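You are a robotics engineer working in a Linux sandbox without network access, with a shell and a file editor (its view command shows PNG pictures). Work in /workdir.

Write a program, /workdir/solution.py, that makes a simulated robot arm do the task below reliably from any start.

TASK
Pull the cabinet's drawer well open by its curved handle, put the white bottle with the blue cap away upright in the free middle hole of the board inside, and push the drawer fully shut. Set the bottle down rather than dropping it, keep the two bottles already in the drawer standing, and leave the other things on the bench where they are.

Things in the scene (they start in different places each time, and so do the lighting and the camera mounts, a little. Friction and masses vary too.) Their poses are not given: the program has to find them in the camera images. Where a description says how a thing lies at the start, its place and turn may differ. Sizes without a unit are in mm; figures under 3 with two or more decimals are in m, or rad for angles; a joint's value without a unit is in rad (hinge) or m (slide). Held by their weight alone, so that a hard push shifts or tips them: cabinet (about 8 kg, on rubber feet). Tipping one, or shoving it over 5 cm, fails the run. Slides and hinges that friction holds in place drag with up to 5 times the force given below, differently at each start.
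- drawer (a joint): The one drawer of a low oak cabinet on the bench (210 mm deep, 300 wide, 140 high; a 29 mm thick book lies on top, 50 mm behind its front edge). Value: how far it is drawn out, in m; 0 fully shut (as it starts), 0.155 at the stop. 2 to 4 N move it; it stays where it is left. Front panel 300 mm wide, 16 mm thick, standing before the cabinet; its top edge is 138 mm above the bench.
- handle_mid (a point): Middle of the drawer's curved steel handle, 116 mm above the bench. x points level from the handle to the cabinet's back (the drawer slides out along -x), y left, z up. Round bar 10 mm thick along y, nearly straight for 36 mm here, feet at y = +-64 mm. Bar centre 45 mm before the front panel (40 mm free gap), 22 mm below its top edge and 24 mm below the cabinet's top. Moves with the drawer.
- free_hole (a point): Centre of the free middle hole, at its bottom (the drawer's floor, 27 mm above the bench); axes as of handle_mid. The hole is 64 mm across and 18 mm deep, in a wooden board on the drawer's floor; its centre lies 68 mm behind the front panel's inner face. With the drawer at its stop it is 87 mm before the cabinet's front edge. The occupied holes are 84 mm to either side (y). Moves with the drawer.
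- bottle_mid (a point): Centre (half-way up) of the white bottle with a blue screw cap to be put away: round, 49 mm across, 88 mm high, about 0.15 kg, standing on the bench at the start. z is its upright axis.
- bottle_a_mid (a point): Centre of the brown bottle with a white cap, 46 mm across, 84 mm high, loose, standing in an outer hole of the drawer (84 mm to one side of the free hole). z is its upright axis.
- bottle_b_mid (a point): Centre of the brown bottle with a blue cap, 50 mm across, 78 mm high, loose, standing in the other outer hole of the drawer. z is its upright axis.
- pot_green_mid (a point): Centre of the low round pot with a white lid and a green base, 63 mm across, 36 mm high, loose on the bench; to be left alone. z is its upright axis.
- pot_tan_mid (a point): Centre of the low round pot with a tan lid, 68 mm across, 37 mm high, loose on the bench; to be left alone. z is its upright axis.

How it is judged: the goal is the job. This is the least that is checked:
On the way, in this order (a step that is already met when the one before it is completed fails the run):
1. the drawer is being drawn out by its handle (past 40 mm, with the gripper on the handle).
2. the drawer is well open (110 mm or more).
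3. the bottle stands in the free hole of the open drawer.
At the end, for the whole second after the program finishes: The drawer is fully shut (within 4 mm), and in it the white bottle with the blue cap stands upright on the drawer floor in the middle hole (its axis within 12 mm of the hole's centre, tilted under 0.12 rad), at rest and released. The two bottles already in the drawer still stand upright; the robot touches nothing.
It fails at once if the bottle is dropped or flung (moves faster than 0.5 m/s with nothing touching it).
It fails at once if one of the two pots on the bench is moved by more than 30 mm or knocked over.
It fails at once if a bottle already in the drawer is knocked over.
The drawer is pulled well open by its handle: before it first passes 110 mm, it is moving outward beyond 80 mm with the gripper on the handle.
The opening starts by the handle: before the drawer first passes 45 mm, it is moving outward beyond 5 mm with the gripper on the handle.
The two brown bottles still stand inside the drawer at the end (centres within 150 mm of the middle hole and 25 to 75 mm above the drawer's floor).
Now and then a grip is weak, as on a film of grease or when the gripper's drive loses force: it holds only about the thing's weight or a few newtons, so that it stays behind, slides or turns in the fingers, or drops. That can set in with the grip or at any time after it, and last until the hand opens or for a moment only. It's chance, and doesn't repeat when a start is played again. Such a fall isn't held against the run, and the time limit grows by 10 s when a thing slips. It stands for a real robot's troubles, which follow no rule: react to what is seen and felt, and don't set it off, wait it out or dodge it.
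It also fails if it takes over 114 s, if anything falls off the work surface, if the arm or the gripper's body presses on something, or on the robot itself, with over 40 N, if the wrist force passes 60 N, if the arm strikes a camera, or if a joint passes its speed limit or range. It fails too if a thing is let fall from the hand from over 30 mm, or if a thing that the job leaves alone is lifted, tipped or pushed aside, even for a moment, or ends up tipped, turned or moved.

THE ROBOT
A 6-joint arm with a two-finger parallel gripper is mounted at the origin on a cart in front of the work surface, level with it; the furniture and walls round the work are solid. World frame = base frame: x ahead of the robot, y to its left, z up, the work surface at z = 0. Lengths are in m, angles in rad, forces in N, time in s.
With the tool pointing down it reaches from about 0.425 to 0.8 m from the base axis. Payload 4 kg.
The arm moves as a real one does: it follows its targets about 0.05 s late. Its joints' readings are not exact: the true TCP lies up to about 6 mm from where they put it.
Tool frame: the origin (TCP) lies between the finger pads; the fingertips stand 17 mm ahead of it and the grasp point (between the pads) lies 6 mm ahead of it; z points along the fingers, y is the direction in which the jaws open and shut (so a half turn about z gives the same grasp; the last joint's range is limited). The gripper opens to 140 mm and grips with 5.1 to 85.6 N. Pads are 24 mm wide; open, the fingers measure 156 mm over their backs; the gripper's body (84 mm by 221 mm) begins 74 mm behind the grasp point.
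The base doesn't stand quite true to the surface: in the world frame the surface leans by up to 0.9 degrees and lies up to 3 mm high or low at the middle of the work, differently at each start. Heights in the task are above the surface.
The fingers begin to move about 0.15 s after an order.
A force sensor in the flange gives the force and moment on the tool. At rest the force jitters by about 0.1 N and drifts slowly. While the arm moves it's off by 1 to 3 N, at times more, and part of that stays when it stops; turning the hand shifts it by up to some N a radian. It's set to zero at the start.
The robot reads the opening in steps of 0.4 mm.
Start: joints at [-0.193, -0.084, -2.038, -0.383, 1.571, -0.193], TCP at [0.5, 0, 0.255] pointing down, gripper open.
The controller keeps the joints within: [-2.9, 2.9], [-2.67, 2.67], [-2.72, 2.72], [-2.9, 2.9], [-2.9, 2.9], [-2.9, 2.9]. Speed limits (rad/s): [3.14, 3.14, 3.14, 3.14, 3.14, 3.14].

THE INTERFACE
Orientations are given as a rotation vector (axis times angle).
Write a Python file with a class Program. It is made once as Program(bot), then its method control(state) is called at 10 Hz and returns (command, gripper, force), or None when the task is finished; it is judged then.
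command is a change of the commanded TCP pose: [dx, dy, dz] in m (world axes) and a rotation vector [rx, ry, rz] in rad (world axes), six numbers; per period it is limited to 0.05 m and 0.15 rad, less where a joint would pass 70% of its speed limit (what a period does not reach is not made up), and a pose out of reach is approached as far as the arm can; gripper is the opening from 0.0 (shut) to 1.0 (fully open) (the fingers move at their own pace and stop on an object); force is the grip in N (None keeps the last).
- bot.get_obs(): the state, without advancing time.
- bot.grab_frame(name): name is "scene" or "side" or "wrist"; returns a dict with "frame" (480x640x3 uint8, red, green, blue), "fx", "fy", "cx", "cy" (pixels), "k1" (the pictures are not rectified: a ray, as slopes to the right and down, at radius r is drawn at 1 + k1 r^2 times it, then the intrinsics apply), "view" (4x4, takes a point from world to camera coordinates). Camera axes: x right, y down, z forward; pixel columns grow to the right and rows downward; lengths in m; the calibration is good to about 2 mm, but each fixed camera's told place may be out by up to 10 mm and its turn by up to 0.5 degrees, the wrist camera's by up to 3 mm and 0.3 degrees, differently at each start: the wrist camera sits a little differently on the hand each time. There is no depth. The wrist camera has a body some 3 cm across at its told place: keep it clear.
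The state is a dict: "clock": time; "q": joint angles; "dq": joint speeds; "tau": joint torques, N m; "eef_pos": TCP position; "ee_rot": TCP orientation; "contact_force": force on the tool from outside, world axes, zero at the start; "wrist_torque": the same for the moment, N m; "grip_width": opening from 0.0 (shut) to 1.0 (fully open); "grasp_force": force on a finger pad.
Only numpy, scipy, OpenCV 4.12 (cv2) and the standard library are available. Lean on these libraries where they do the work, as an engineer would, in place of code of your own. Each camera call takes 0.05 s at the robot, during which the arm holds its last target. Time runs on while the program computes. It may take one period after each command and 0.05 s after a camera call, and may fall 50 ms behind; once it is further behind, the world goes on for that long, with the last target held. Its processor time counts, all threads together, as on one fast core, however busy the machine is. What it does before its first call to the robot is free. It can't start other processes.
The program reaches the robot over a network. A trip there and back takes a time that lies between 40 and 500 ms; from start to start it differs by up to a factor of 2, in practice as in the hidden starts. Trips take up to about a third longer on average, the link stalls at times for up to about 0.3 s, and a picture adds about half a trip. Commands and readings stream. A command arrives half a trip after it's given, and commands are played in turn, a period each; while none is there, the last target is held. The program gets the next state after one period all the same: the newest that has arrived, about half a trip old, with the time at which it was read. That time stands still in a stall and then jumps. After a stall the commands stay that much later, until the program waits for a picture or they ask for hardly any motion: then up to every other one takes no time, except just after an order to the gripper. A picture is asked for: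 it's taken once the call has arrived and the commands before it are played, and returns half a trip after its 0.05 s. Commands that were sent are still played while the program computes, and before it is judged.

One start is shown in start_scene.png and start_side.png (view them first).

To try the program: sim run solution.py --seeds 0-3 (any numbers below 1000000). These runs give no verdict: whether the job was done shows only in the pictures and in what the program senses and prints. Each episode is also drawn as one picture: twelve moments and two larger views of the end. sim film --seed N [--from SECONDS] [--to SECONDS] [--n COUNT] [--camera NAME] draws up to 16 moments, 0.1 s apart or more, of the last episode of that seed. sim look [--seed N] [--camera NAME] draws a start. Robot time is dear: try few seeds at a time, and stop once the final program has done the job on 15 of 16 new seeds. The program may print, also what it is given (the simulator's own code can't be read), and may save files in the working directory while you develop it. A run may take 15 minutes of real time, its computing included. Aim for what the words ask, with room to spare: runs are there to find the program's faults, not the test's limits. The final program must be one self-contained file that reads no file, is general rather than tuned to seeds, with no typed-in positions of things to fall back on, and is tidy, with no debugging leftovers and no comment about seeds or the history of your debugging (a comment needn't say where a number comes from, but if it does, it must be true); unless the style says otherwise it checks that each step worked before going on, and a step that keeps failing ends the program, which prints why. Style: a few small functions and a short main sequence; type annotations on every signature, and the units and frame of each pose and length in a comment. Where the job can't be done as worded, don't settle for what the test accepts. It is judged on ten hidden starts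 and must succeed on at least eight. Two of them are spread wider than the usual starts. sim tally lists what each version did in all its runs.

View /workdir/start_scene.png

View /workdir/start_side.png

```bash
cd /workdir; ls -la; sim --help; sim run --help; sim look --help; sim film --help; nproc; python3 -c "import cv2,scipy,numpy;print(cv2.__version__,scipy.__version__,numpy.__version__)"
```

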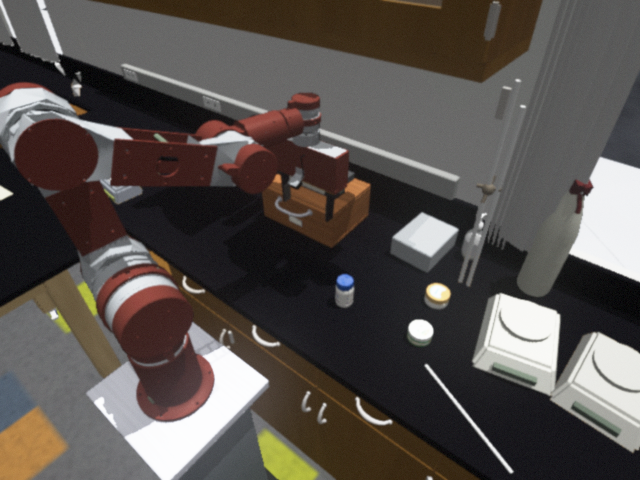

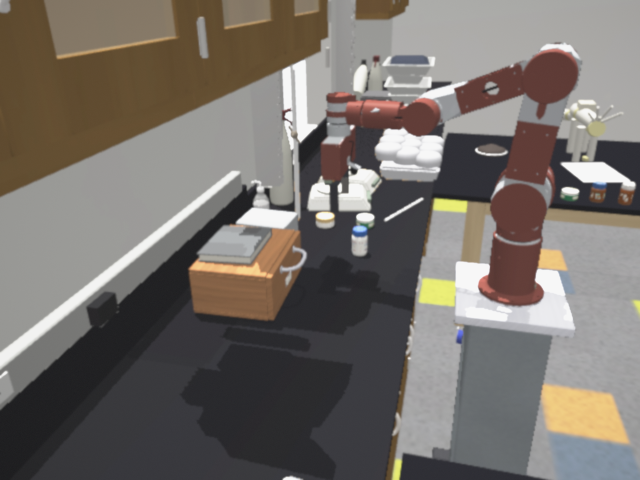

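```text
total 792
drwxr-xr-x  3 agent agent   4096 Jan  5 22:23 .
drwxr-xr-x 23 root  root    4096 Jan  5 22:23 ..
drwxr-xr-x  2 agent agent   4096 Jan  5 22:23 pics
-rw-r--r--  1 agent agent 489602 Jan  1  1970 start_scene.png
-rw-r--r--  1 agent agent 304407 Jan  1  1970 start_side.png
usage: sim [-h] {run,look,film,tally} ...

positional arguments:
  {run,look,film,tally}

options:
  -h, --help            show this help message and exit
usage: sim run [-h] [--seeds SEEDS] [--film] program

positional arguments:
  program

options:
  -h, --help     show this help message and exit
  --seeds SEEDS
  --film
usage: sim look [-h] [--seed SEED] [--camera CAMERA]

options:
  -h, --help       show this help message and exit
  --seed SEED
  --camera CAMERA
usage: sim film [-h] [--seed SEED] [--from START] [--to STOP] [--n N]
                [--camera CAMERA]

options:
  -h, --help       show this help message and exit
  --seed SEED
  --from START
  --to STOP
  --n N
  --camera CAMERA
4
4.12.0 1.16.1 2.3.5
```

```bash
cd /workdir; for s in 0 1 2 3; do sim look --seed $s; done; sim look --seed 0 --camera wrist; ls pics; sim tally
```

```text
picture: /workdir/pics/look_1.png
picture: /workdir/pics/look_2.png
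picture: /workdir/pics/look_3.png
picture: /workdir/pics/look_4.png
picture: /workdir/pics/look_5.png
look_1.png
look_2.png
look_3.png
look_4.png
look_5.png
no runs yet
```

View /workdir/pics/look_1.png

View /workdir/pics/look_2.png

View /workdir/pics/look_3.png

View /workdir/pics/look_4.png

View /workdir/pics/look_5.png

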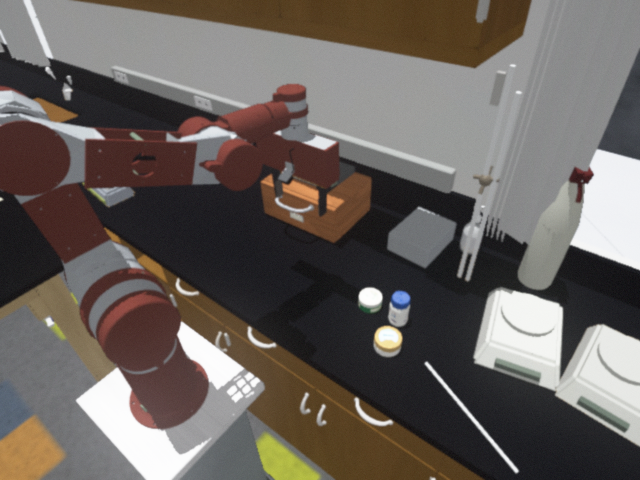

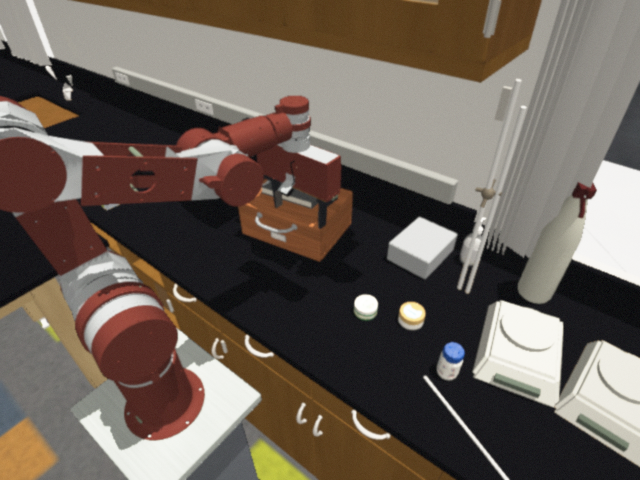

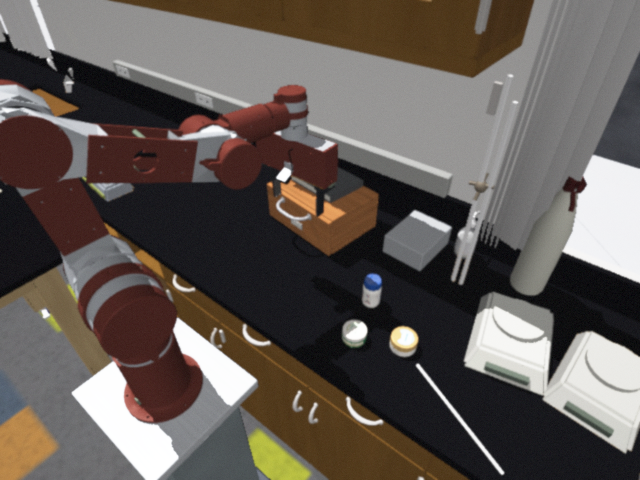

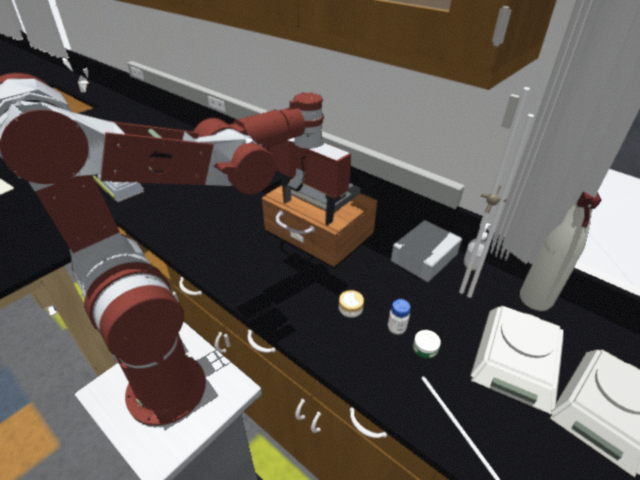

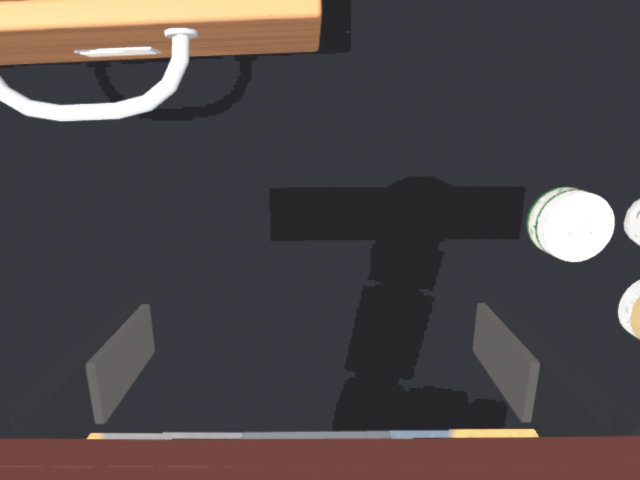

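```bash
cd /workdir; mkdir -p d; cat > probe.py <<'E'
import numpy as np, pickle, time, os
from scipy.spatial.transform import Rotation as R
np.set_printoptions(precision=4,suppress=True,linewidth=150)
class Program:
    def __init__(s,bot): s.bot=bot
    def control(s,st):
        print(st)
        out={'st':st}
        for n in ('scene','side','wrist'):
            f=s.bot.grab_frame(n); out[n]=f
            print(n,{k:v for k,v in f.items() if k not in('frame','view')}); T=np.linalg.inv(f['view']); print(T, s.bot.get_obs()['clock'])
        E=np.eye(4);E[:3,:3]=R.from_rotvec(st['ee_rot']).as_matrix();E[:3,3]=st['eef_pos']
        print(np.linalg.inv(E)@T)
        pickle.dump(out,open('/workdir/d/p%d.pkl'%int(out['scene']['frame'].sum()%100000),'wb'))
        return None
E
time sim run probe.py --seeds 0-1; ls d
```

```text
seed 0: ran (3.14 s)
  peaks (forces smoothed over 0.04 s; joint_speed as a share of its limit): {'wrist_N': 0.07, 'joint_speed': 0.0}
  printed:
    {'clock': 0.0, 'q': array([-0.1924, -0.0838, -2.0379, -0.3785,  1.5709, -0.1926]), 'dq': array([-0.0006, -0.0006,  0.0002, -0.0002, -0.0011, -0.    ]), 'tau': array([ -0.1855, -25.8831,  27.7938,  -6.183 ,  -0.0195,   0.0124]), 'eef_pos': array([0.4989, 0.0003, 0.2544]), 'ee_rot': array([-3.1406, -0.0002,  0.0074]), 'contact_force': array([0., 0., 0.]), 'wrist_torque': array([-0.0001, -0.0008,  0.0005]), 'grasp_force': 0.0, 'grip_width': 0.9997792965968959}
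    scene {'fx': 408.15266521873417, 'fy': 408.15266521873417, 'cx': 323.6562849246237, 'cy': 243.16520681630513, 'k1': -0.04389108003363005}
    [[ 0.6001 -0.5319  0.5975 -0.1647]
     [-0.7991 -0.365   0.4777 -0.6081]
     [-0.036  -0.7641 -0.6441  0.864 ]
     [ 0.      0.      0.      1.    ]] 0.4333
    side {'fx': 544.3280328183213, 'fy': 544.3280328183213, 'cx': 320.6203288726791, 'cy': 240.98168783059583, 'k1': 0.049112155785280914}
    [[-0.9737 -0.0854  0.2111  0.1882]
     [-0.2274  0.4136 -0.8816  1.4521]
     [-0.012  -0.9065 -0.4221  0.8138]
     [ 0.      0.      0.      1.    ]] 1.0417
    wrist {'fx': 452.0413324215773, 'fy': 452.0413324215773, 'cx': 316.80963930387986, 'cy': 251.7293397129285, 'k1': -0.014940974098925655}
    [[-0.0004 -0.9585 -0.2849  0.5841]
     [-1.      0.0001  0.0011 -0.0021]
     [-0.001   0.2849 -0.9585  0.4169]
     [ 0.      0.      0.      1.    ]] 1.6583
    [[-0.0006 -0.9599 -0.2804  0.0845]
     [ 1.     -0.0006 -0.0002  0.0022]
     [ 0.     -0.2804  0.9599 -0.163 ]
     [ 0.      0.      0.      1.    ]]
seed 1: ran (3.15 s)
  peaks (forces smoothed over 0.04 s; joint_speed as a share of its limit): {'wrist_N': 0.1, 'joint_speed': 0.0}
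  printed:
    {'clock': 0.0, 'q': array([-0.1924, -0.0837, -2.0473, -0.3786,  1.5708, -0.1925]), 'dq': array([-0.0015,  0.0002, -0.    , -0.0007, -0.0001,  0.0005]), 'tau': array([ -0.0608, -25.9864,  25.9555,  -6.1341,   0.0343,   0.0291]), 'eef_pos': array([0.4955, 0.0009, 0.2496]), 'ee_rot': array([-3.1388, -0.0001,  0.0219]), 'contact_force': array([0., 0., 0.]), 'wrist_torque': array([0.0095, 0.0064, 0.0036]), 'grasp_force': 0.0, 'grip_width': 0.9997792965968959}
    scene {'fx': 408.15266521873417, 'fy': 408.15266521873417, 'cx': 323.6562849246237, 'cy': 243.16520681630513, 'k1': -0.04389108003363005}
    [[ 0.6118 -0.5184  0.5974 -0.1362]
     [-0.7909 -0.3899  0.4716 -0.5806]
     [-0.0115 -0.761  -0.6486  0.8737]
     [ 0.      0.      0.      1.    ]] 0.4333
    side {'fx': 544.3280328183213, 'fy': 544.3280328183213, 'cx': 320.6203288726791, 'cy': 240.98168783059583, 'k1': 0.049112155785280914}
    [[-0.977  -0.0972  0.1899  0.2159]
     [-0.2133  0.4163 -0.8839  1.4641]
     [ 0.0069 -0.904  -0.4274  0.8252]
     [ 0.      0.      0.      1.    ]] 1.05
    wrist {'fx': 452.0413324215773, 'fy': 452.0413324215773, 'cx': 316.80963930387986, 'cy': 251.7293397129285, 'k1': -0.014940974098925655}
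    [[-0.0005 -0.9559 -0.2937  0.5823]
     [-1.     -0.0003  0.0028 -0.0017]
     [-0.0027  0.2937 -0.9559  0.4114]
     [ 0.      0.      0.      1.    ]] 1.6667
    [[-0.0005 -0.9599 -0.2804  0.0845]
     [ 1.     -0.0005 -0.0002  0.0022]
     [-0.     -0.2804  0.9599 -0.163 ]
     [ 0.      0.      0.      1.    ]]
2 run
p47493.pkl
p4996.pkl

real	0m2.797s
user	0m0.019s
sys	0m0.007s
```

```bash
cd /workdir; for s in $(seq 4 23); do sim look --seed $s --camera side; done | awk '{print $2}' > l.txt; python3 -c "
import cv2,numpy as np
ims=[cv2.imread(l.strip())[150:390,130:450] for l in open('l.txt')]
cv2.imwrite('m.png',np.vstack([np.hstack(ims[i:i+5]) for i in range(0,20,5)]))"
```

View /workdir/m.png

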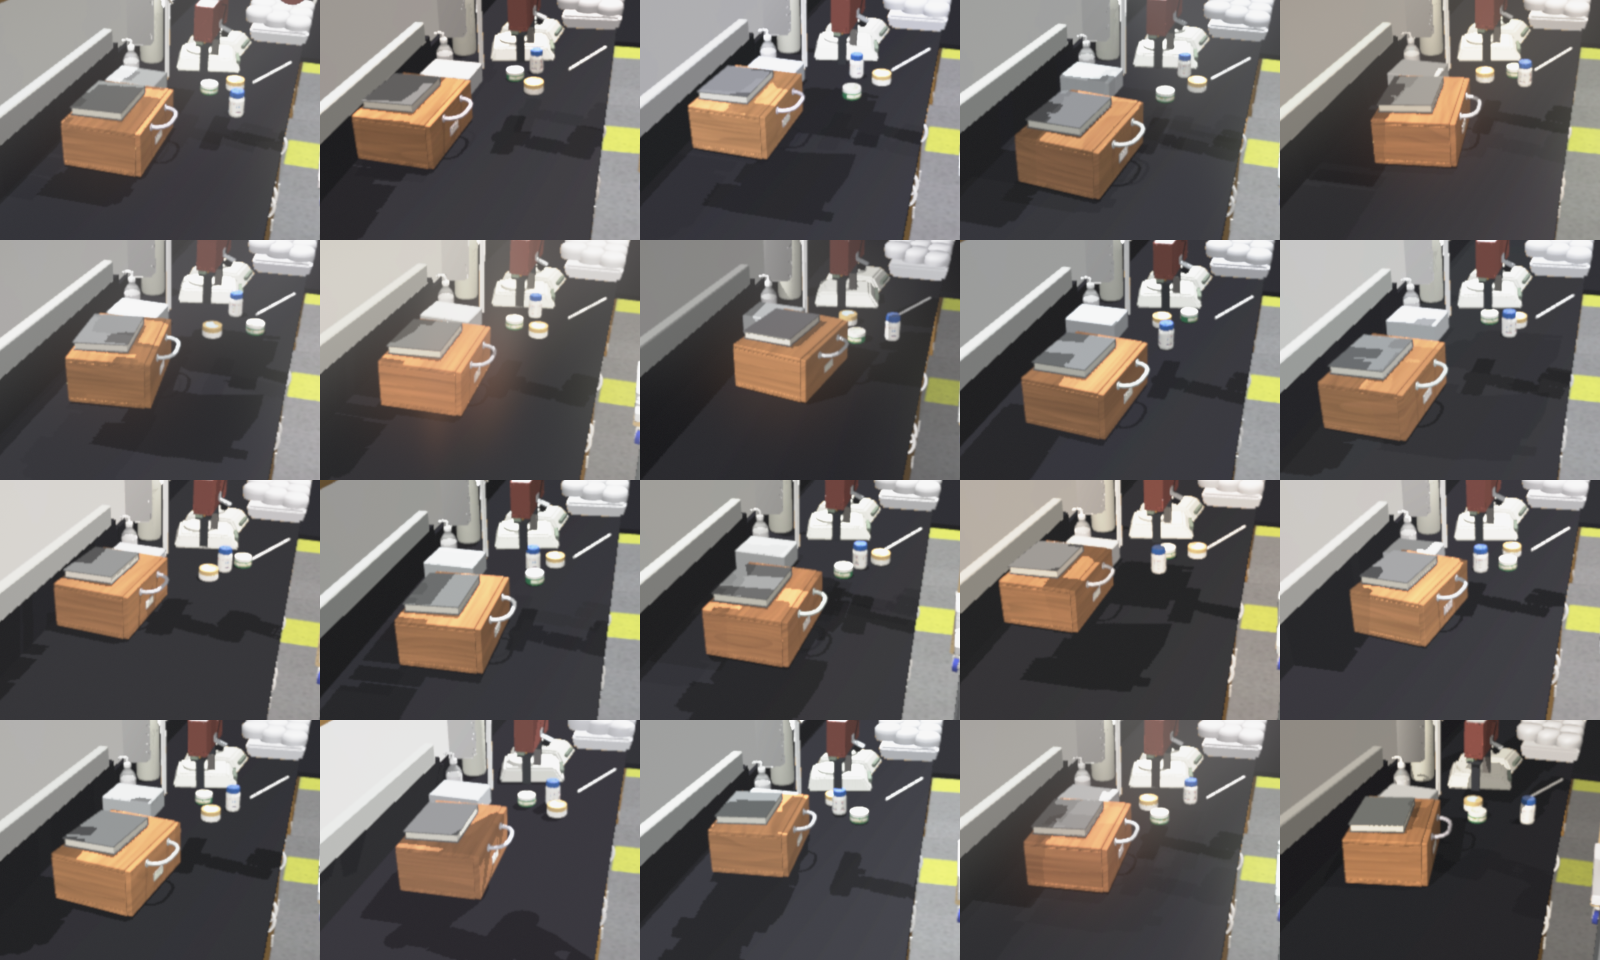

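```bash
cd /workdir; cat > lib.py <<'E'
import numpy as np, cv2, pickle, glob
from scipy.spatial.transform import Rotation as R
np.set_printoptions(precision=4,suppress=True,linewidth=170)
def rays(f,px):
    K=np.array([[f['fx'],0,f['cx']],[0,f['fy'],f['cy']],[0,0,1]])
    u=cv2.undistortPoints(np.array(px,float).reshape(-1,1,2),K,np.array([f['k1'],0,0,0])).reshape(-1,2)
    T=np.linalg.inv(f['view']); return T[:3,3], np.c_[u,np.ones(len(u))]@T[:3,:3].T
def onz(f,px,z):
    o,d=rays(f,px); return o+d*((z-o[2])/d[:,2:])
E
python3 -c "
from lib import *
for p in glob.glob('d/p*'):
    d=pickle.load(open(p,'rb')); print(p,d['st']['q'])
    cv2.imwrite(p[2:-4]+'.png',np.hstack([d['scene']['frame'],d['side']['frame']])[...,::-1])
"; ls
```

View /workdir/p4996.png

```text
d/p4996.pkl [-0.1924 -0.0838 -2.0379 -0.3785  1.5709 -0.1926]
d/p47493.pkl [-0.1924 -0.0837 -2.0473 -0.3786  1.5708 -0.1925]
d
l.txt
lib.py
m.png
p47493.png
p4996.png
pics
probe.py
start_scene.png
start_side.png
```

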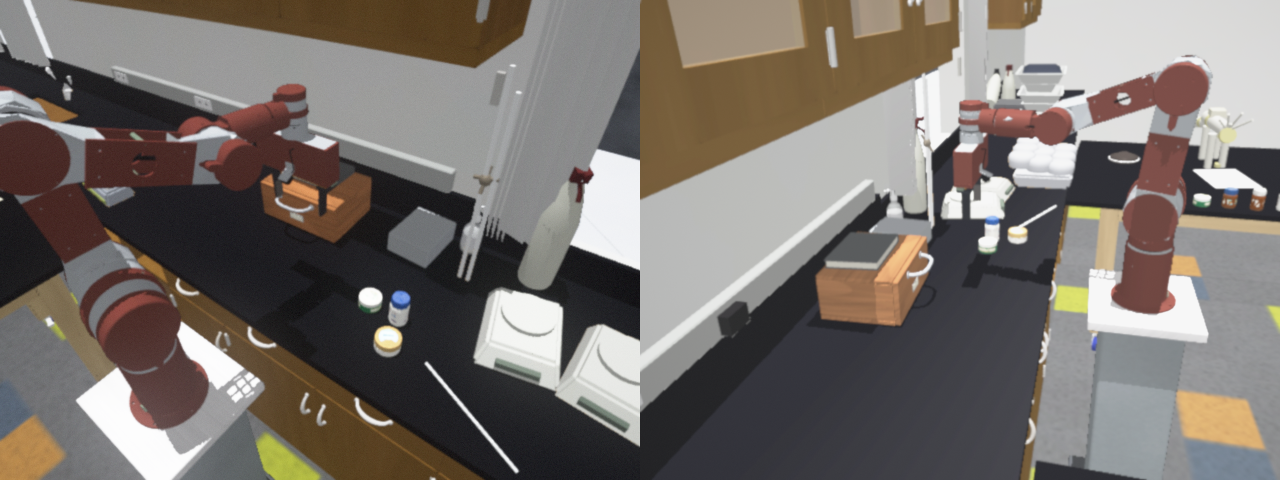

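```bash
cd /workdir; python3 -c "
from lib import *
d=pickle.load(open('d/p4996.pkl','rb'))
def tri(a,b):
    o,u=rays(d['scene'],a);p,v=rays(d['side'],b);t=np.linalg.lstsq(np.c_[u[0],-v[0]],p-o,rcond=None)[0];return o+t[0]*u[0],p+t[1]*v[0]
print('cupb',tri((477,67),(312,62)))
o,v=rays(d['side'],[(0,196),(150,132),(312,62)]);print([o+w*(z-o[2])/w[2] for z in (.6,.65) for w in v])
print('wristtop',tri((290,89),(331,103)))
print('cap',tri((401,298),(352,219)))
print('handle',tri((288,208),(292,265)))
print(onz(d['scene'],[(427,364),(516,470),(475,363),(424,267),(388,250),(465,280),(335,239),(300,358),(450,455)],0))
"
```

```text
cupb (array([ 0.649 , -0.3525,  0.6159]), array([ 0.6409, -0.3513,  0.5905]))
[array([0.6777, 0.9617, 0.6   ]), array([0.665 , 0.6505, 0.6   ]), array([ 0.6215, -0.2743,  0.6   ]), array([0.5632, 1.0764, 0.65  ]), array([0.5535, 0.838 , 0.65  ]), array([0.5201, 0.1296, 0.65  ])]
wristtop (array([0.5097, 0.006 , 0.5487]), array([0.5006, 0.0073, 0.5317]))
cap (array([ 0.5065, -0.3178,  0.0732]), array([ 0.4955, -0.316 ,  0.0645]))
handle (array([0.601 , 0.1422, 0.1188]), array([0.5851, 0.1448, 0.1051]))
[[ 0.4158 -0.4461  0.    ]
 [ 0.2956 -0.6997  0.    ]
 [ 0.4846 -0.5396  0.    ]
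 [ 0.7198 -0.287   0.    ]
 [ 0.7263 -0.1576  0.    ]
 [ 0.7377 -0.4103  0.    ]
 [ 0.6753  0.0145  0.    ]
 [ 0.2507 -0.1839 -0.    ]
 [ 0.248  -0.5807  0.    ]]
```

```bash
cd /workdir; cat > probe.py <<'E'
import numpy as np, pickle, time, os
from scipy.spatial.transform import Rotation as R
np.set_printoptions(precision=4,suppress=True,linewidth=150)
def down(yaw): return R.from_euler('z',yaw)*R.from_euler('x',np.pi)
class Program:
    def __init__(s,bot):
        s.bot=bot; s.g=s.main(); s.p=None; s.open=1.; s.out={}; s.log=[]
    def control(s,st):
        s.st=st
        if s.p is None: s.p=st['eef_pos'].copy(); s.r=R.from_rotvec(st['ee_rot'])
        s.log.append((st,s.p.copy()))
        return next(s.g,None)
    def move(s,p,r,v=.25):
        p=np.array(p);p0,r0=s.p,s.r;w=(r*r0.inv()).as_rotvec()
        n=int(max(np.linalg.norm(p-p0)/v,np.linalg.norm(w)/.85,.3)*10)+1
        u=(1-np.cos(np.linspace(0,np.pi,n+1)))/2
        for du in np.diff(u):
            s.p=s.p+(p-p0)*du
            yield np.r_[(p-p0)*du,w*du],s.open,20
        s.r=r
        for i in range(8): yield np.zeros(6),s.open,20
        print(s.st['clock'],p,s.st['eef_pos']-p,(R.from_rotvec(s.st['ee_rot'])*r.inv()).as_rotvec(),s.st['q'],s.st['contact_force'])
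    def snap(s,k,n='wrist'): s.out[k]=s.bot.grab_frame(n); s.out[k]['st']=s.st
    def main(s):
        s.snap('side','side');s.snap('scene','scene')
        yield from s.move([.45,-.3,.25],down(0)); s.snap('b')
        yield from s.move([.6,.12,.25],down(0)); s.snap('c0')
        yield from s.move([.6,.1,.25],down(np.pi/2)); s.snap('c1')
        if not os.path.exists('/workdir/d/inner'):
            open('/workdir/d/inner','w')
            for x in (.43,.39,.35,.31): yield from s.move([x,.1,.25 if x>.42 else .125],down(np.pi/2))
        s.out['log']=s.log
        pickle.dump(s.out,open('/workdir/d/s%d.pkl'%int(s.out['scene']['frame'].sum()%100000),'wb'))
E
sim run probe.py --seeds 0; sim run probe.py --seeds 1,10,11,20,23 | grep -A5 seed; python3 -c "
from lib import *
ds=[pickle.load(open(p,'rb')) for p in sorted(glob.glob('d/s*'))]
cv2.imwrite('m.png',cv2.resize(np.vstack([np.hstack([d[k]['frame'] for k in ('b','c0','c1')]) for d in ds])[...,::-1],None,fx=.7,fy=.7,interpolation=cv2.INTER_AREA))"
```

View /workdir/m.png

```text
seed 0: ran (17.26 s)
  peaks (forces smoothed over 0.04 s; joint_speed as a share of its limit): {'wrist_N': 3.73, 'joint_speed': 0.46}
  printed:
    3.1417 [ 0.45 -0.3   0.25] [0.0012 0.0001 0.001 ] [-0.0006 -0.0044  0.0004] [-0.7653  0.0558 -1.919  -0.4077  1.5734 -0.7657] [ 0.319   0.3035 -0.798 ]
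    6.3583 [0.6  0.12 0.25] [ 0.001  -0.0004  0.0008] [-0.0012 -0.0042 -0.0004] [ 0.0402  0.2734 -1.6637 -0.3704  1.5695  0.0405] [-0.0199  0.3813 -0.818 ]
    9.675 [0.6  0.1  0.25] [ 0.0012 -0.0003  0.0012] [ 0.0047 -0.0011 -0.0003] [ 0.0048  0.2635 -1.6727 -0.3666  1.5755 -1.5658] [-6.9635 -4.6913 -0.1341]
    11.775 [0.43 0.1  0.25] [ 0.0011 -0.0002  0.001 ] [ 0.0049 -0.0009  0.    ] [ 0.0067 -0.2835 -2.2142 -0.3608  1.5757 -1.564 ] [-6.4861 -4.7768  0.0547]
    13.1833 [0.39  0.1   0.125] [ 0.002  -0.0005  0.0019] [ 0.0043 -0.0029 -0.0005] [ 0.0071 -0.0894 -2.5658 -0.9086  1.5751 -1.5632] [-6.7817 -4.311  -0.3662]
    14.3833 [0.35  0.1   0.125] [ 0.0009 -0.0001  0.0009] [ 0.0048 -0.0002  0.0003] [ 0.0088 -0.2515 -2.6863 -0.8642  1.5756 -1.5623] [-7.1955 -4.9114 -0.2663]
    15.5833 [0.31  0.1   0.125] [0.0142 0.0036 0.0103] [ 0.0016  0.0152 -0.0006] [ 0.0228 -0.4338 -2.7219 -0.7022  1.5727 -1.5474] [-6.8429 -5.1257 -0.6123]
seed 0 drawn, picture: /workdir/pics/film_3_0.png
1 run
seed 1: ran (11.79 s)
  peaks (forces smoothed over 0.04 s; joint_speed as a share of its limit): {'wrist_N': 1.99, 'joint_speed': 0.42}
  printed:
    3.15 [ 0.45 -0.3   0.25] [ 0.0045 -0.0005  0.0057] [-0.0023 -0.0136  0.0004] [-0.7642  0.0551 -1.9094 -0.4051  1.5786 -0.7646] [-0.0337  1.0123  0.1445]
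    6.3667 [0.6  0.12 0.25] [ 0.0044 -0.001   0.0056] [-0.0029 -0.0135 -0.0002] [ 0.0398  0.2735 -1.6542 -0.3702  1.5674  0.04  ] [-1.0588  0.2875 -0.3284]
    9.6917 [0.6  0.1  0.25] [ 0.0045 -0.001   0.0059] [ 0.0139 -0.0027 -0.0002] [-0.0001  0.2658 -1.6548 -0.3526  1.5847 -1.5706] [1.0402 6.7191 0.3885]
seed 10: ran (11.46 s)
  peaks (forces smoothed over 0.04 s; joint_speed as a share of its limit): {'wrist_N': 1.95, 'joint_speed': 0.42}
  printed:
    3.0333 [ 0.45 -0.3   0.25] [0.0013 0.0001 0.001 ] [-0.0006 -0.0046  0.0004] [-0.7653  0.0558 -1.9189 -0.4077  1.5735 -0.7657] [-0.126  -0.121   0.1166]
    6.1833 [0.6  0.12 0.25] [ 0.001  -0.0004  0.0009] [-0.0011 -0.0044 -0.0003] [ 0.0402  0.2733 -1.6636 -0.3705  1.5695  0.0405] [-0.3571 -0.2923 -0.3406]
    9.4333 [0.6  0.1  0.25] [ 0.0012 -0.0004  0.0012] [ 0.0048 -0.0011 -0.0003] [ 0.0046  0.2635 -1.6727 -0.3665  1.5756 -1.5659] [ 1.2103 -2.8397 -0.566 ]
seed 11: ran (10.92 s)
  peaks (forces smoothed over 0.04 s; joint_speed as a share of its limit): {'wrist_N': 2.1, 'joint_speed': 0.42}
  printed:
    2.85 [ 0.45 -0.3   0.25] [ 0.0048 -0.0005  0.0078] [-0.0031 -0.0178  0.0006] [-0.765   0.0511 -1.9092 -0.4046  1.5809 -0.7655] [-0.2741 -0.3486  0.1946]
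    5.8917 [0.6  0.12 0.25] [ 0.0046 -0.0011  0.008 ] [-0.0037 -0.018  -0.0002] [ 0.0401  0.2696 -1.6547 -0.3714  1.5664  0.0402] [ 0.1623 -1.469   0.7041]
    9.0417 [0.6  0.1  0.25] [ 0.0047 -0.001   0.0079] [ 0.0181 -0.0034 -0.0002] [-0.0018  0.2634 -1.6517 -0.3476  1.5889 -1.5724] [ 1.0324  0.9005 -0.4417]
seed 20: ran (10.88 s)
  peaks (forces smoothed over 0.04 s; joint_speed as a share of its limit): {'wrist_N': 1.96, 'joint_speed': 0.42}
  printed:
    2.8417 [ 0.45 -0.3   0.25] [0.0013 0.0002 0.001 ] [-0.0006 -0.0047  0.0007] [-0.7652  0.0556 -1.9191 -0.4077  1.5736 -0.7658] [-0.7006  0.785   0.0738]
    5.8833 [0.6  0.12 0.25] [ 0.0011 -0.0003  0.001 ] [-0.001  -0.0046 -0.0001] [ 0.0403  0.2733 -1.6633 -0.3703  1.5696  0.0404] [-0.5763  0.209   0.3014]
    9.025 [0.6  0.1  0.25] [ 0.0012 -0.0002  0.0012] [ 0.0048 -0.001  -0.    ] [ 0.0049  0.2636 -1.6725 -0.3663  1.5756 -1.5659] [-2.9636 -4.6976  0.1293]
seed 23: ran (11.0 s)
  peaks (forces smoothed over 0.04 s; joint_speed as a share of its limit): {'wrist_N': 2.36, 'joint_speed': 0.42}
  printed:
    2.8833 [ 0.45 -0.3   0.25] [ 0.0045 -0.0005  0.0057] [-0.0024 -0.0136  0.0007] [-0.7641  0.055  -1.9095 -0.4051  1.5785 -0.7647] [-0.416   0.3148  0.474 ]
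    5.9417 [0.6  0.12 0.25] [ 0.0044 -0.001   0.0057] [-0.0028 -0.0135 -0.0001] [ 0.0399  0.2735 -1.654  -0.37    1.5674  0.04  ] [-0.6814  1.5983 -0.1851]
    9.1 [0.6  0.1  0.25] [ 0.0044 -0.0009  0.0058] [ 0.0137 -0.0026  0.    ] [ 0.0002  0.2659 -1.655  -0.3527  1.5845 -1.5706] [-5.279   4.1474  0.3585]
seed 1 drawn, picture: /workdir/pics/film_8_1.png
seed 10 drawn, picture: /workdir/pics/film_8_10.png
seed 11 drawn, picture: /workdir/pics/film_8_11.png
seed 20 drawn, picture: /workdir/pics/film_8_20.png
seed 23 drawn, picture: /workdir/pics/film_8_23.png
5 run
```

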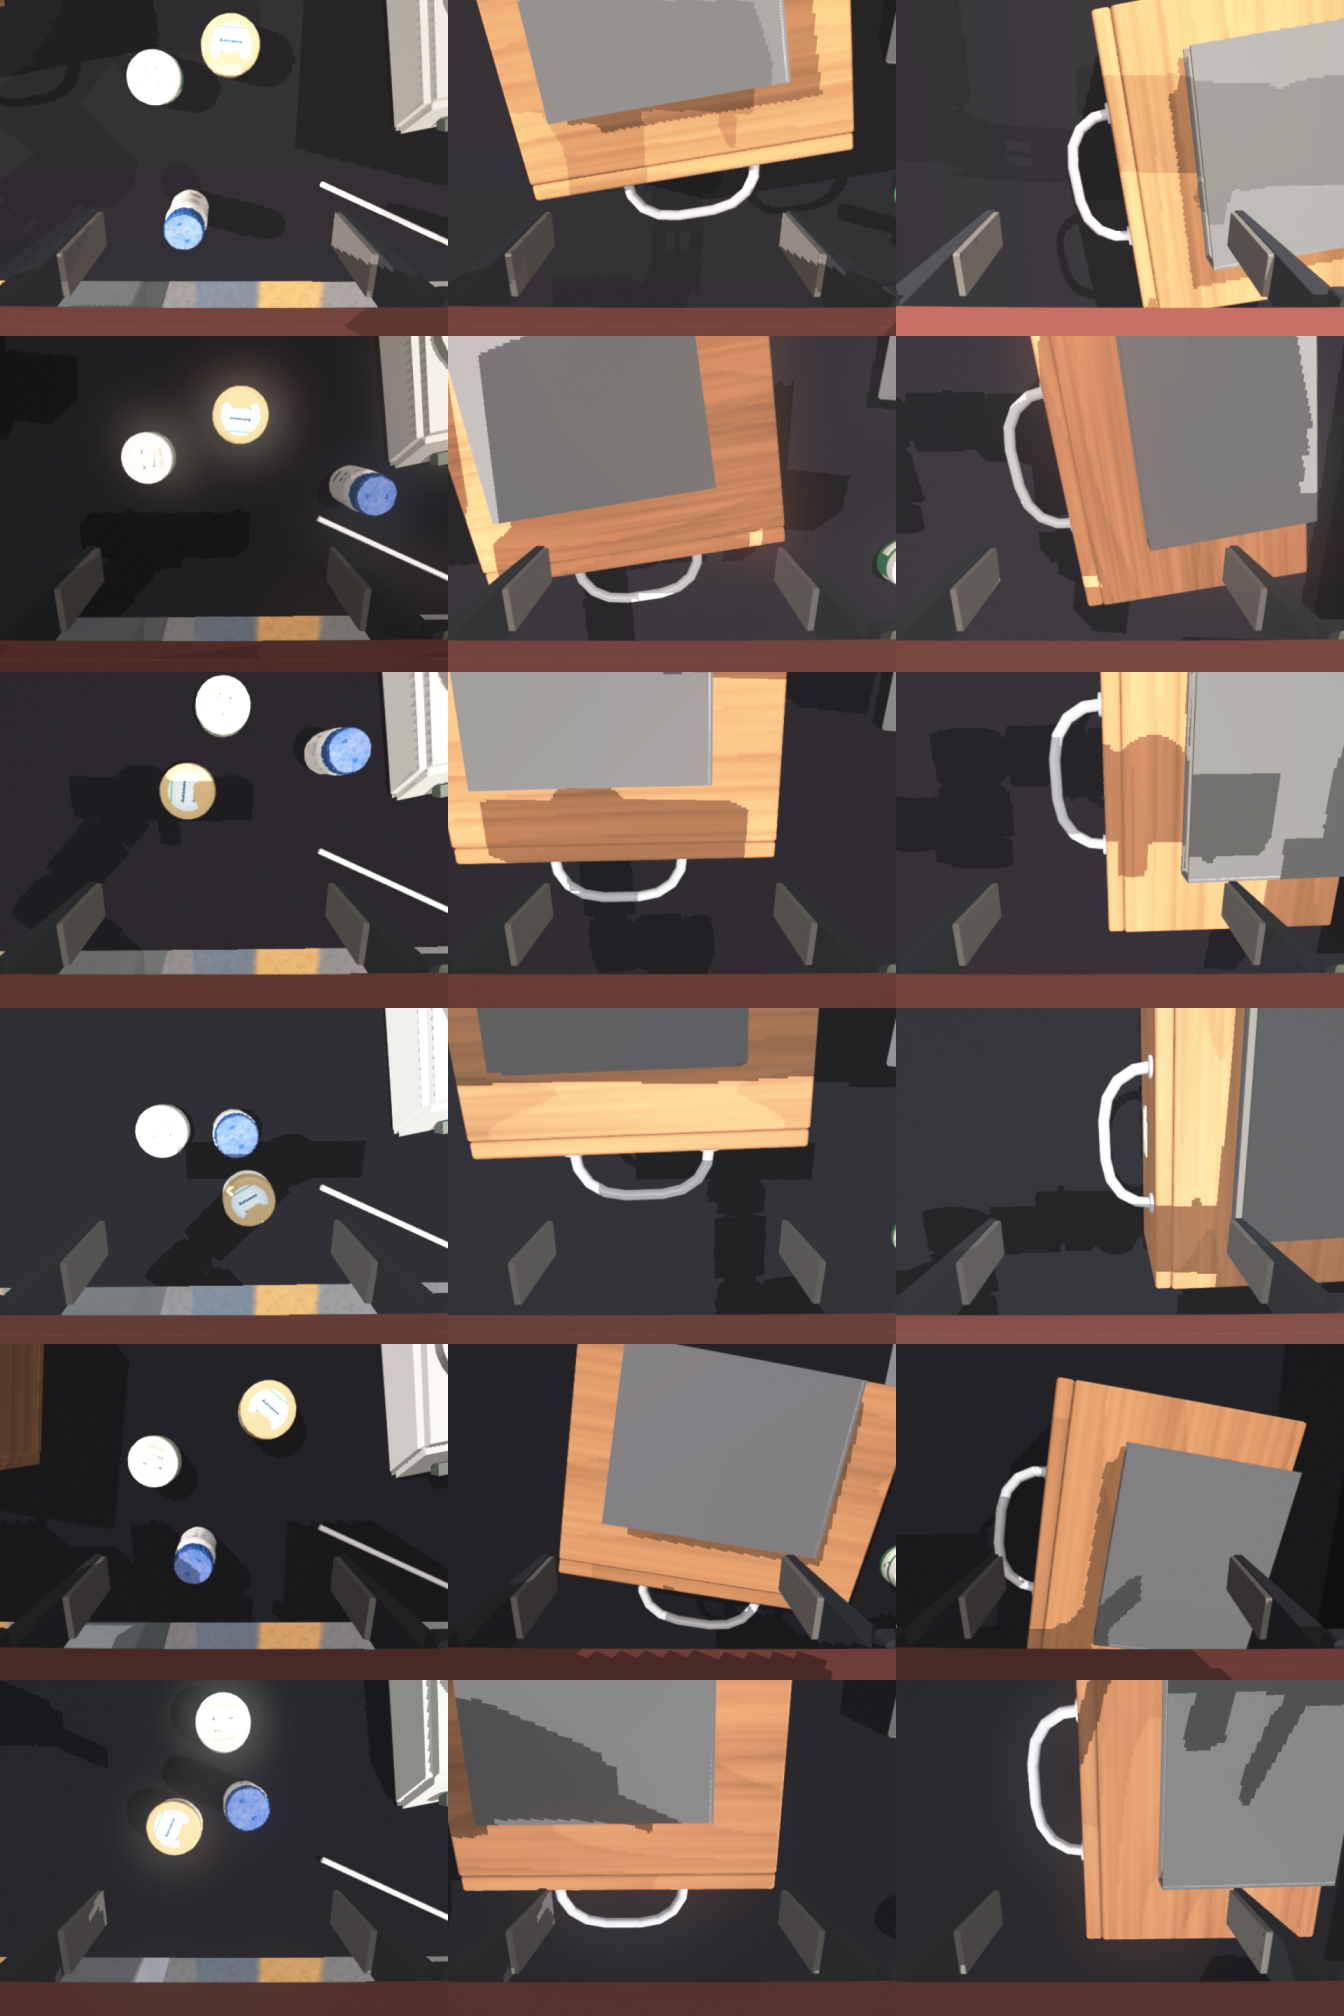

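```bash
cd /workdir; python3 -c "
from lib import *
ds=[pickle.load(open(p,'rb')) for p in sorted(glob.glob('d/s*'))]
rows=[]
for k in ('side','scene','b'):
  row=[]
  for d in ds:
    im=d[k]['frame'];h=cv2.cvtColor(im,cv2.COLOR_RGB2HSV);m=cv2.inRange(h,(100,70,70),(125,255,255));m[:,:200]=0;m[390:]=0;m[:100]=0
    if k=='side':m[:,430:]=0
    n,l,s,c=cv2.connectedComponentsWithStats(m);i=1+s[1:,4].argmax();u,v=c[i].astype(int);r=60 if k=='b' else 30
    print(k,s[i,4],np.percentile(h[l==i],[5,50,95],axis=0).ravel(),onz(d[k],c[i],.082))
    row.append(cv2.resize(im[v-r:v+r,u-r:u+r],(260,260),interpolation=cv2.INTER_CUBIC))
  rows.append(np.hstack(row))
cv2.imwrite('m.png',np.vstack(rows)[...,::-1])
for d in ds:
    h=cv2.cvtColor(d['side']['frame'],cv2.COLOR_RGB2HSV);print('cab',h[295,225],'cup',h[110,60],'rob',h[260,515], 'wr',cv2.cvtColor(d['c0']['frame'],cv2.COLOR_RGB2HSV)[[470,180],[300,420]].ravel())
for st,p in ds[1]['log'][:32]: print(round(st['clock'],2),st['eef_pos'],p,st['contact_force'])
d=pickle.load(open('d/p4996.pkl','rb'))
o,v=rays(d['scene'],[(476,362),(479,343),(500,312)]);b=onz(d['scene'],(476,362),0)[0];print(b,o+v[1]*np.linalg.norm((b-o)[:2])/np.linalg.norm(v[1,:2]))
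"
```

View /workdir/m.png

```text
side 125 [108.   77.   84.4 109.  122.  132.  112.  163.  190.2] [[ 0.3901 -0.2521  0.082 ]]
side 99 [107.   74.9 122.8 109.  108.  183.  113.  155.  243. ] [[ 0.4593 -0.4764  0.082 ]]
side 63 [109.   72.1 167.  111.   98.  185.  111.  109.9 236. ] [[ 0.5431 -0.3813  0.082 ]]
side 103 [107.   76.1 123.1 109.  126.  190.  111.  159.  243. ] [[ 0.4866 -0.2637  0.082 ]]
side 131 [110.  83. 102. 111. 108. 136. 113. 137. 182.] [[ 0.4139 -0.2634  0.082 ]]
side 103 [107.   77.  132.1 109.  116.  180.  111.  153.9 243.9] [[ 0.5118 -0.3422  0.082 ]]
scene 311 [110.  108.   93.5 111.  126.  150.  112.  178.  225. ] [[ 0.3833 -0.2575  0.082 ]]
scene 386 [109.   103.   101.   110.   124.   210.   111.   189.75 228.  ] [[ 0.4684 -0.4755  0.082 ]]
scene 328 [110.   100.    96.05 111.   126.   189.   113.   176.   220.  ] [[ 0.5527 -0.4312  0.082 ]]
scene 315 [110.  103.   97.7 111.  129.  189.  112.  168.  229. ] [[ 0.495  -0.3213  0.082 ]]
scene 324 [110.   105.    94.15 111.   135.5  144.   112.85 190.   234.  ] [[ 0.379  -0.2747  0.082 ]]
scene 273 [109.   88.2 123.  110.  131.  225.  111.  193.  231. ] [[ 0.5003 -0.336   0.082 ]]
b 1833 [105.  72. 120. 107.  93. 250. 111. 165. 253.] [[ 0.3824 -0.2591  0.082 ]]
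b 3344 [110.  87.  88. 112. 108. 205. 113. 140. 209.] [[ 0.4637 -0.4691  0.082 ]]
b 2508 [107.  72. 114. 109.  93. 247. 110. 162. 251.] [[ 0.5363 -0.428   0.082 ]]
b 2776 [105.  72. 157. 107.  91. 253. 111. 157. 254.] [[ 0.4923 -0.3176  0.082 ]]
b 2649 [109.   91.  111.4 112.  113.  167.  113.  171.  231. ] [[ 0.3916 -0.2706  0.082 ]]
b 3333 [110.  87. 121. 111. 105. 230. 112. 141. 234.] [[ 0.492  -0.3289  0.082 ]]
cab [ 13 138 183] cup [ 17 139  88] rob [  5  80 143] wr [  3 121 118  16 122 249]
cab [ 12 130 177] cup [ 17 134 122] rob [  4 116 134] wr [  3 119 116  11 133 201]
cab [ 12 125 191] cup [ 17 132 135] rob [  6  24 158] wr [  4 121 103  16 114 251]
cab [ 12 118 151] cup [ 17 125 114] rob [  4 106 113] wr [  3 112 105  17 108 251]
cab [11 92 94] cup [ 18 127  84] rob [  3 113 102] wr [  3 124  72 143   8 131]
cab [ 12 116 152] cup [ 17 131 152] rob [  4 102 117] wr [  3 114  85  13 129 228]
0.0 [0.4955 0.0009 0.2496] [0.4955 0.0009 0.2496] [0. 0. 0.]
1.14 [0.4955 0.0009 0.2496] [ 0.4949 -0.0035  0.2496] [-0.404   0.1572 -0.3177]
1.25 [0.4955 0.0009 0.2496] [ 0.4929 -0.0163  0.2496] [-0.1171  0.0706  0.1006]
1.35 [0.4955 0.0009 0.2496] [ 0.4898 -0.0369  0.2496] [-0.126   0.078  -0.0632]
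1.45 [0.4955 0.0009 0.2496] [ 0.4857 -0.0641  0.2497] [-0.1082  0.3584 -0.1156]
1.54 [ 0.4955 -0.0017  0.2502] [ 0.4808 -0.0962  0.2497] [ 0.7769  1.1029 -0.1852]
1.65 [ 0.4958 -0.0136  0.2529] [ 0.4755 -0.1314  0.2498] [-0.0264  1.0386  0.0001]
1.75 [ 0.4936 -0.0329  0.2539] [ 0.47   -0.1677  0.2498] [-0.0462  0.5938 -0.4105]
1.85 [ 0.4895 -0.0588  0.2537] [ 0.4647 -0.2029  0.2499] [1.0104 1.1413 1.4783]
1.95 [ 0.4848 -0.0901  0.2539] [ 0.4598 -0.235   0.2499] [ 1.6094  1.3288 -0.7286]
2.04 [ 0.4798 -0.1215  0.2541] [ 0.4557 -0.2622  0.2499] [-0.3751  1.615   0.2871]
2.15 [ 0.4737 -0.1607  0.2541] [ 0.4526 -0.2828  0.25  ] [ 0.9168  2.2957 -0.4904]
2.25 [ 0.4683 -0.1963  0.2541] [ 0.4507 -0.2956  0.25  ] [ 2.0423  1.9143 -0.5191]
2.35 [ 0.4632 -0.2292  0.2539] [ 0.45 -0.3   0.25] [1.0867 0.9798 0.0446]
2.45 [ 0.4587 -0.2576  0.2537] [ 0.45 -0.3   0.25] [ 0.4723 -0.2145 -0.242 ]
2.55 [ 0.4552 -0.2797  0.2534] [ 0.45 -0.3   0.25] [ 0.4683  0.5941 -0.2921]
2.65 [ 0.4533 -0.2943  0.2536] [ 0.45 -0.3   0.25] [0.0967 0.0818 0.3341]
2.75 [ 0.4532 -0.3004  0.2546] [ 0.45 -0.3   0.25] [ 0.1959  0.1367 -0.3911]
2.85 [ 0.4538 -0.3008  0.2552] [ 0.45 -0.3   0.25] [0.0121 0.7506 0.2369]
2.95 [ 0.4541 -0.3003  0.2551] [ 0.45 -0.3   0.25] [-0.5266  0.7722 -0.4522]
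3.05 [ 0.4544 -0.3004  0.2555] [ 0.45 -0.3   0.25] [0.0792 0.6933 0.1704]
3.15 [ 0.4545 -0.3005  0.2557] [ 0.45 -0.3   0.25] [-0.0337  1.0123  0.1445]
3.88 [ 0.4547 -0.3006  0.256 ] [ 0.4511 -0.2968  0.25  ] [-0.0364  1.5326 -0.1296]
3.98 [ 0.4547 -0.3006  0.256 ] [ 0.4545 -0.2873  0.25  ] [-0.1776  1.2314 -0.0173]
4.08 [ 0.4547 -0.3006  0.256 ] [ 0.46   -0.2719  0.25  ] [-0.1015  1.177  -0.3608]
4.17 [ 0.4547 -0.3006  0.256 ] [ 0.4675 -0.2509  0.25  ] [-0.1154  1.1493 -0.1703]
4.27 [ 0.4555 -0.2991  0.2561] [ 0.4768 -0.225   0.25  ] [-0.1819  0.2546  0.0934]
4.38 [ 0.4584 -0.2907  0.2561] [ 0.4875 -0.195   0.25  ] [ 0.1817 -0.2372  0.4321]
4.47 [ 0.4636 -0.276   0.256 ] [ 0.4993 -0.1618  0.25  ] [-0.1709 -0.5772  0.076 ]
4.58 [ 0.4708 -0.2557  0.2561] [ 0.512  -0.1265  0.25  ] [ 1.2253 -0.0644  1.1874]
4.67 [ 0.4798 -0.2307  0.2563] [ 0.525 -0.09   0.25 ] [ 0.5419 -0.8873 -0.0937]
4.78 [ 0.4903 -0.2014  0.2564] [ 0.538  -0.0535  0.25  ] [ 0.6908 -0.016   0.5276]
[ 0.4887 -0.5405  0.    ] [ 0.4878 -0.5326  0.0711]
```

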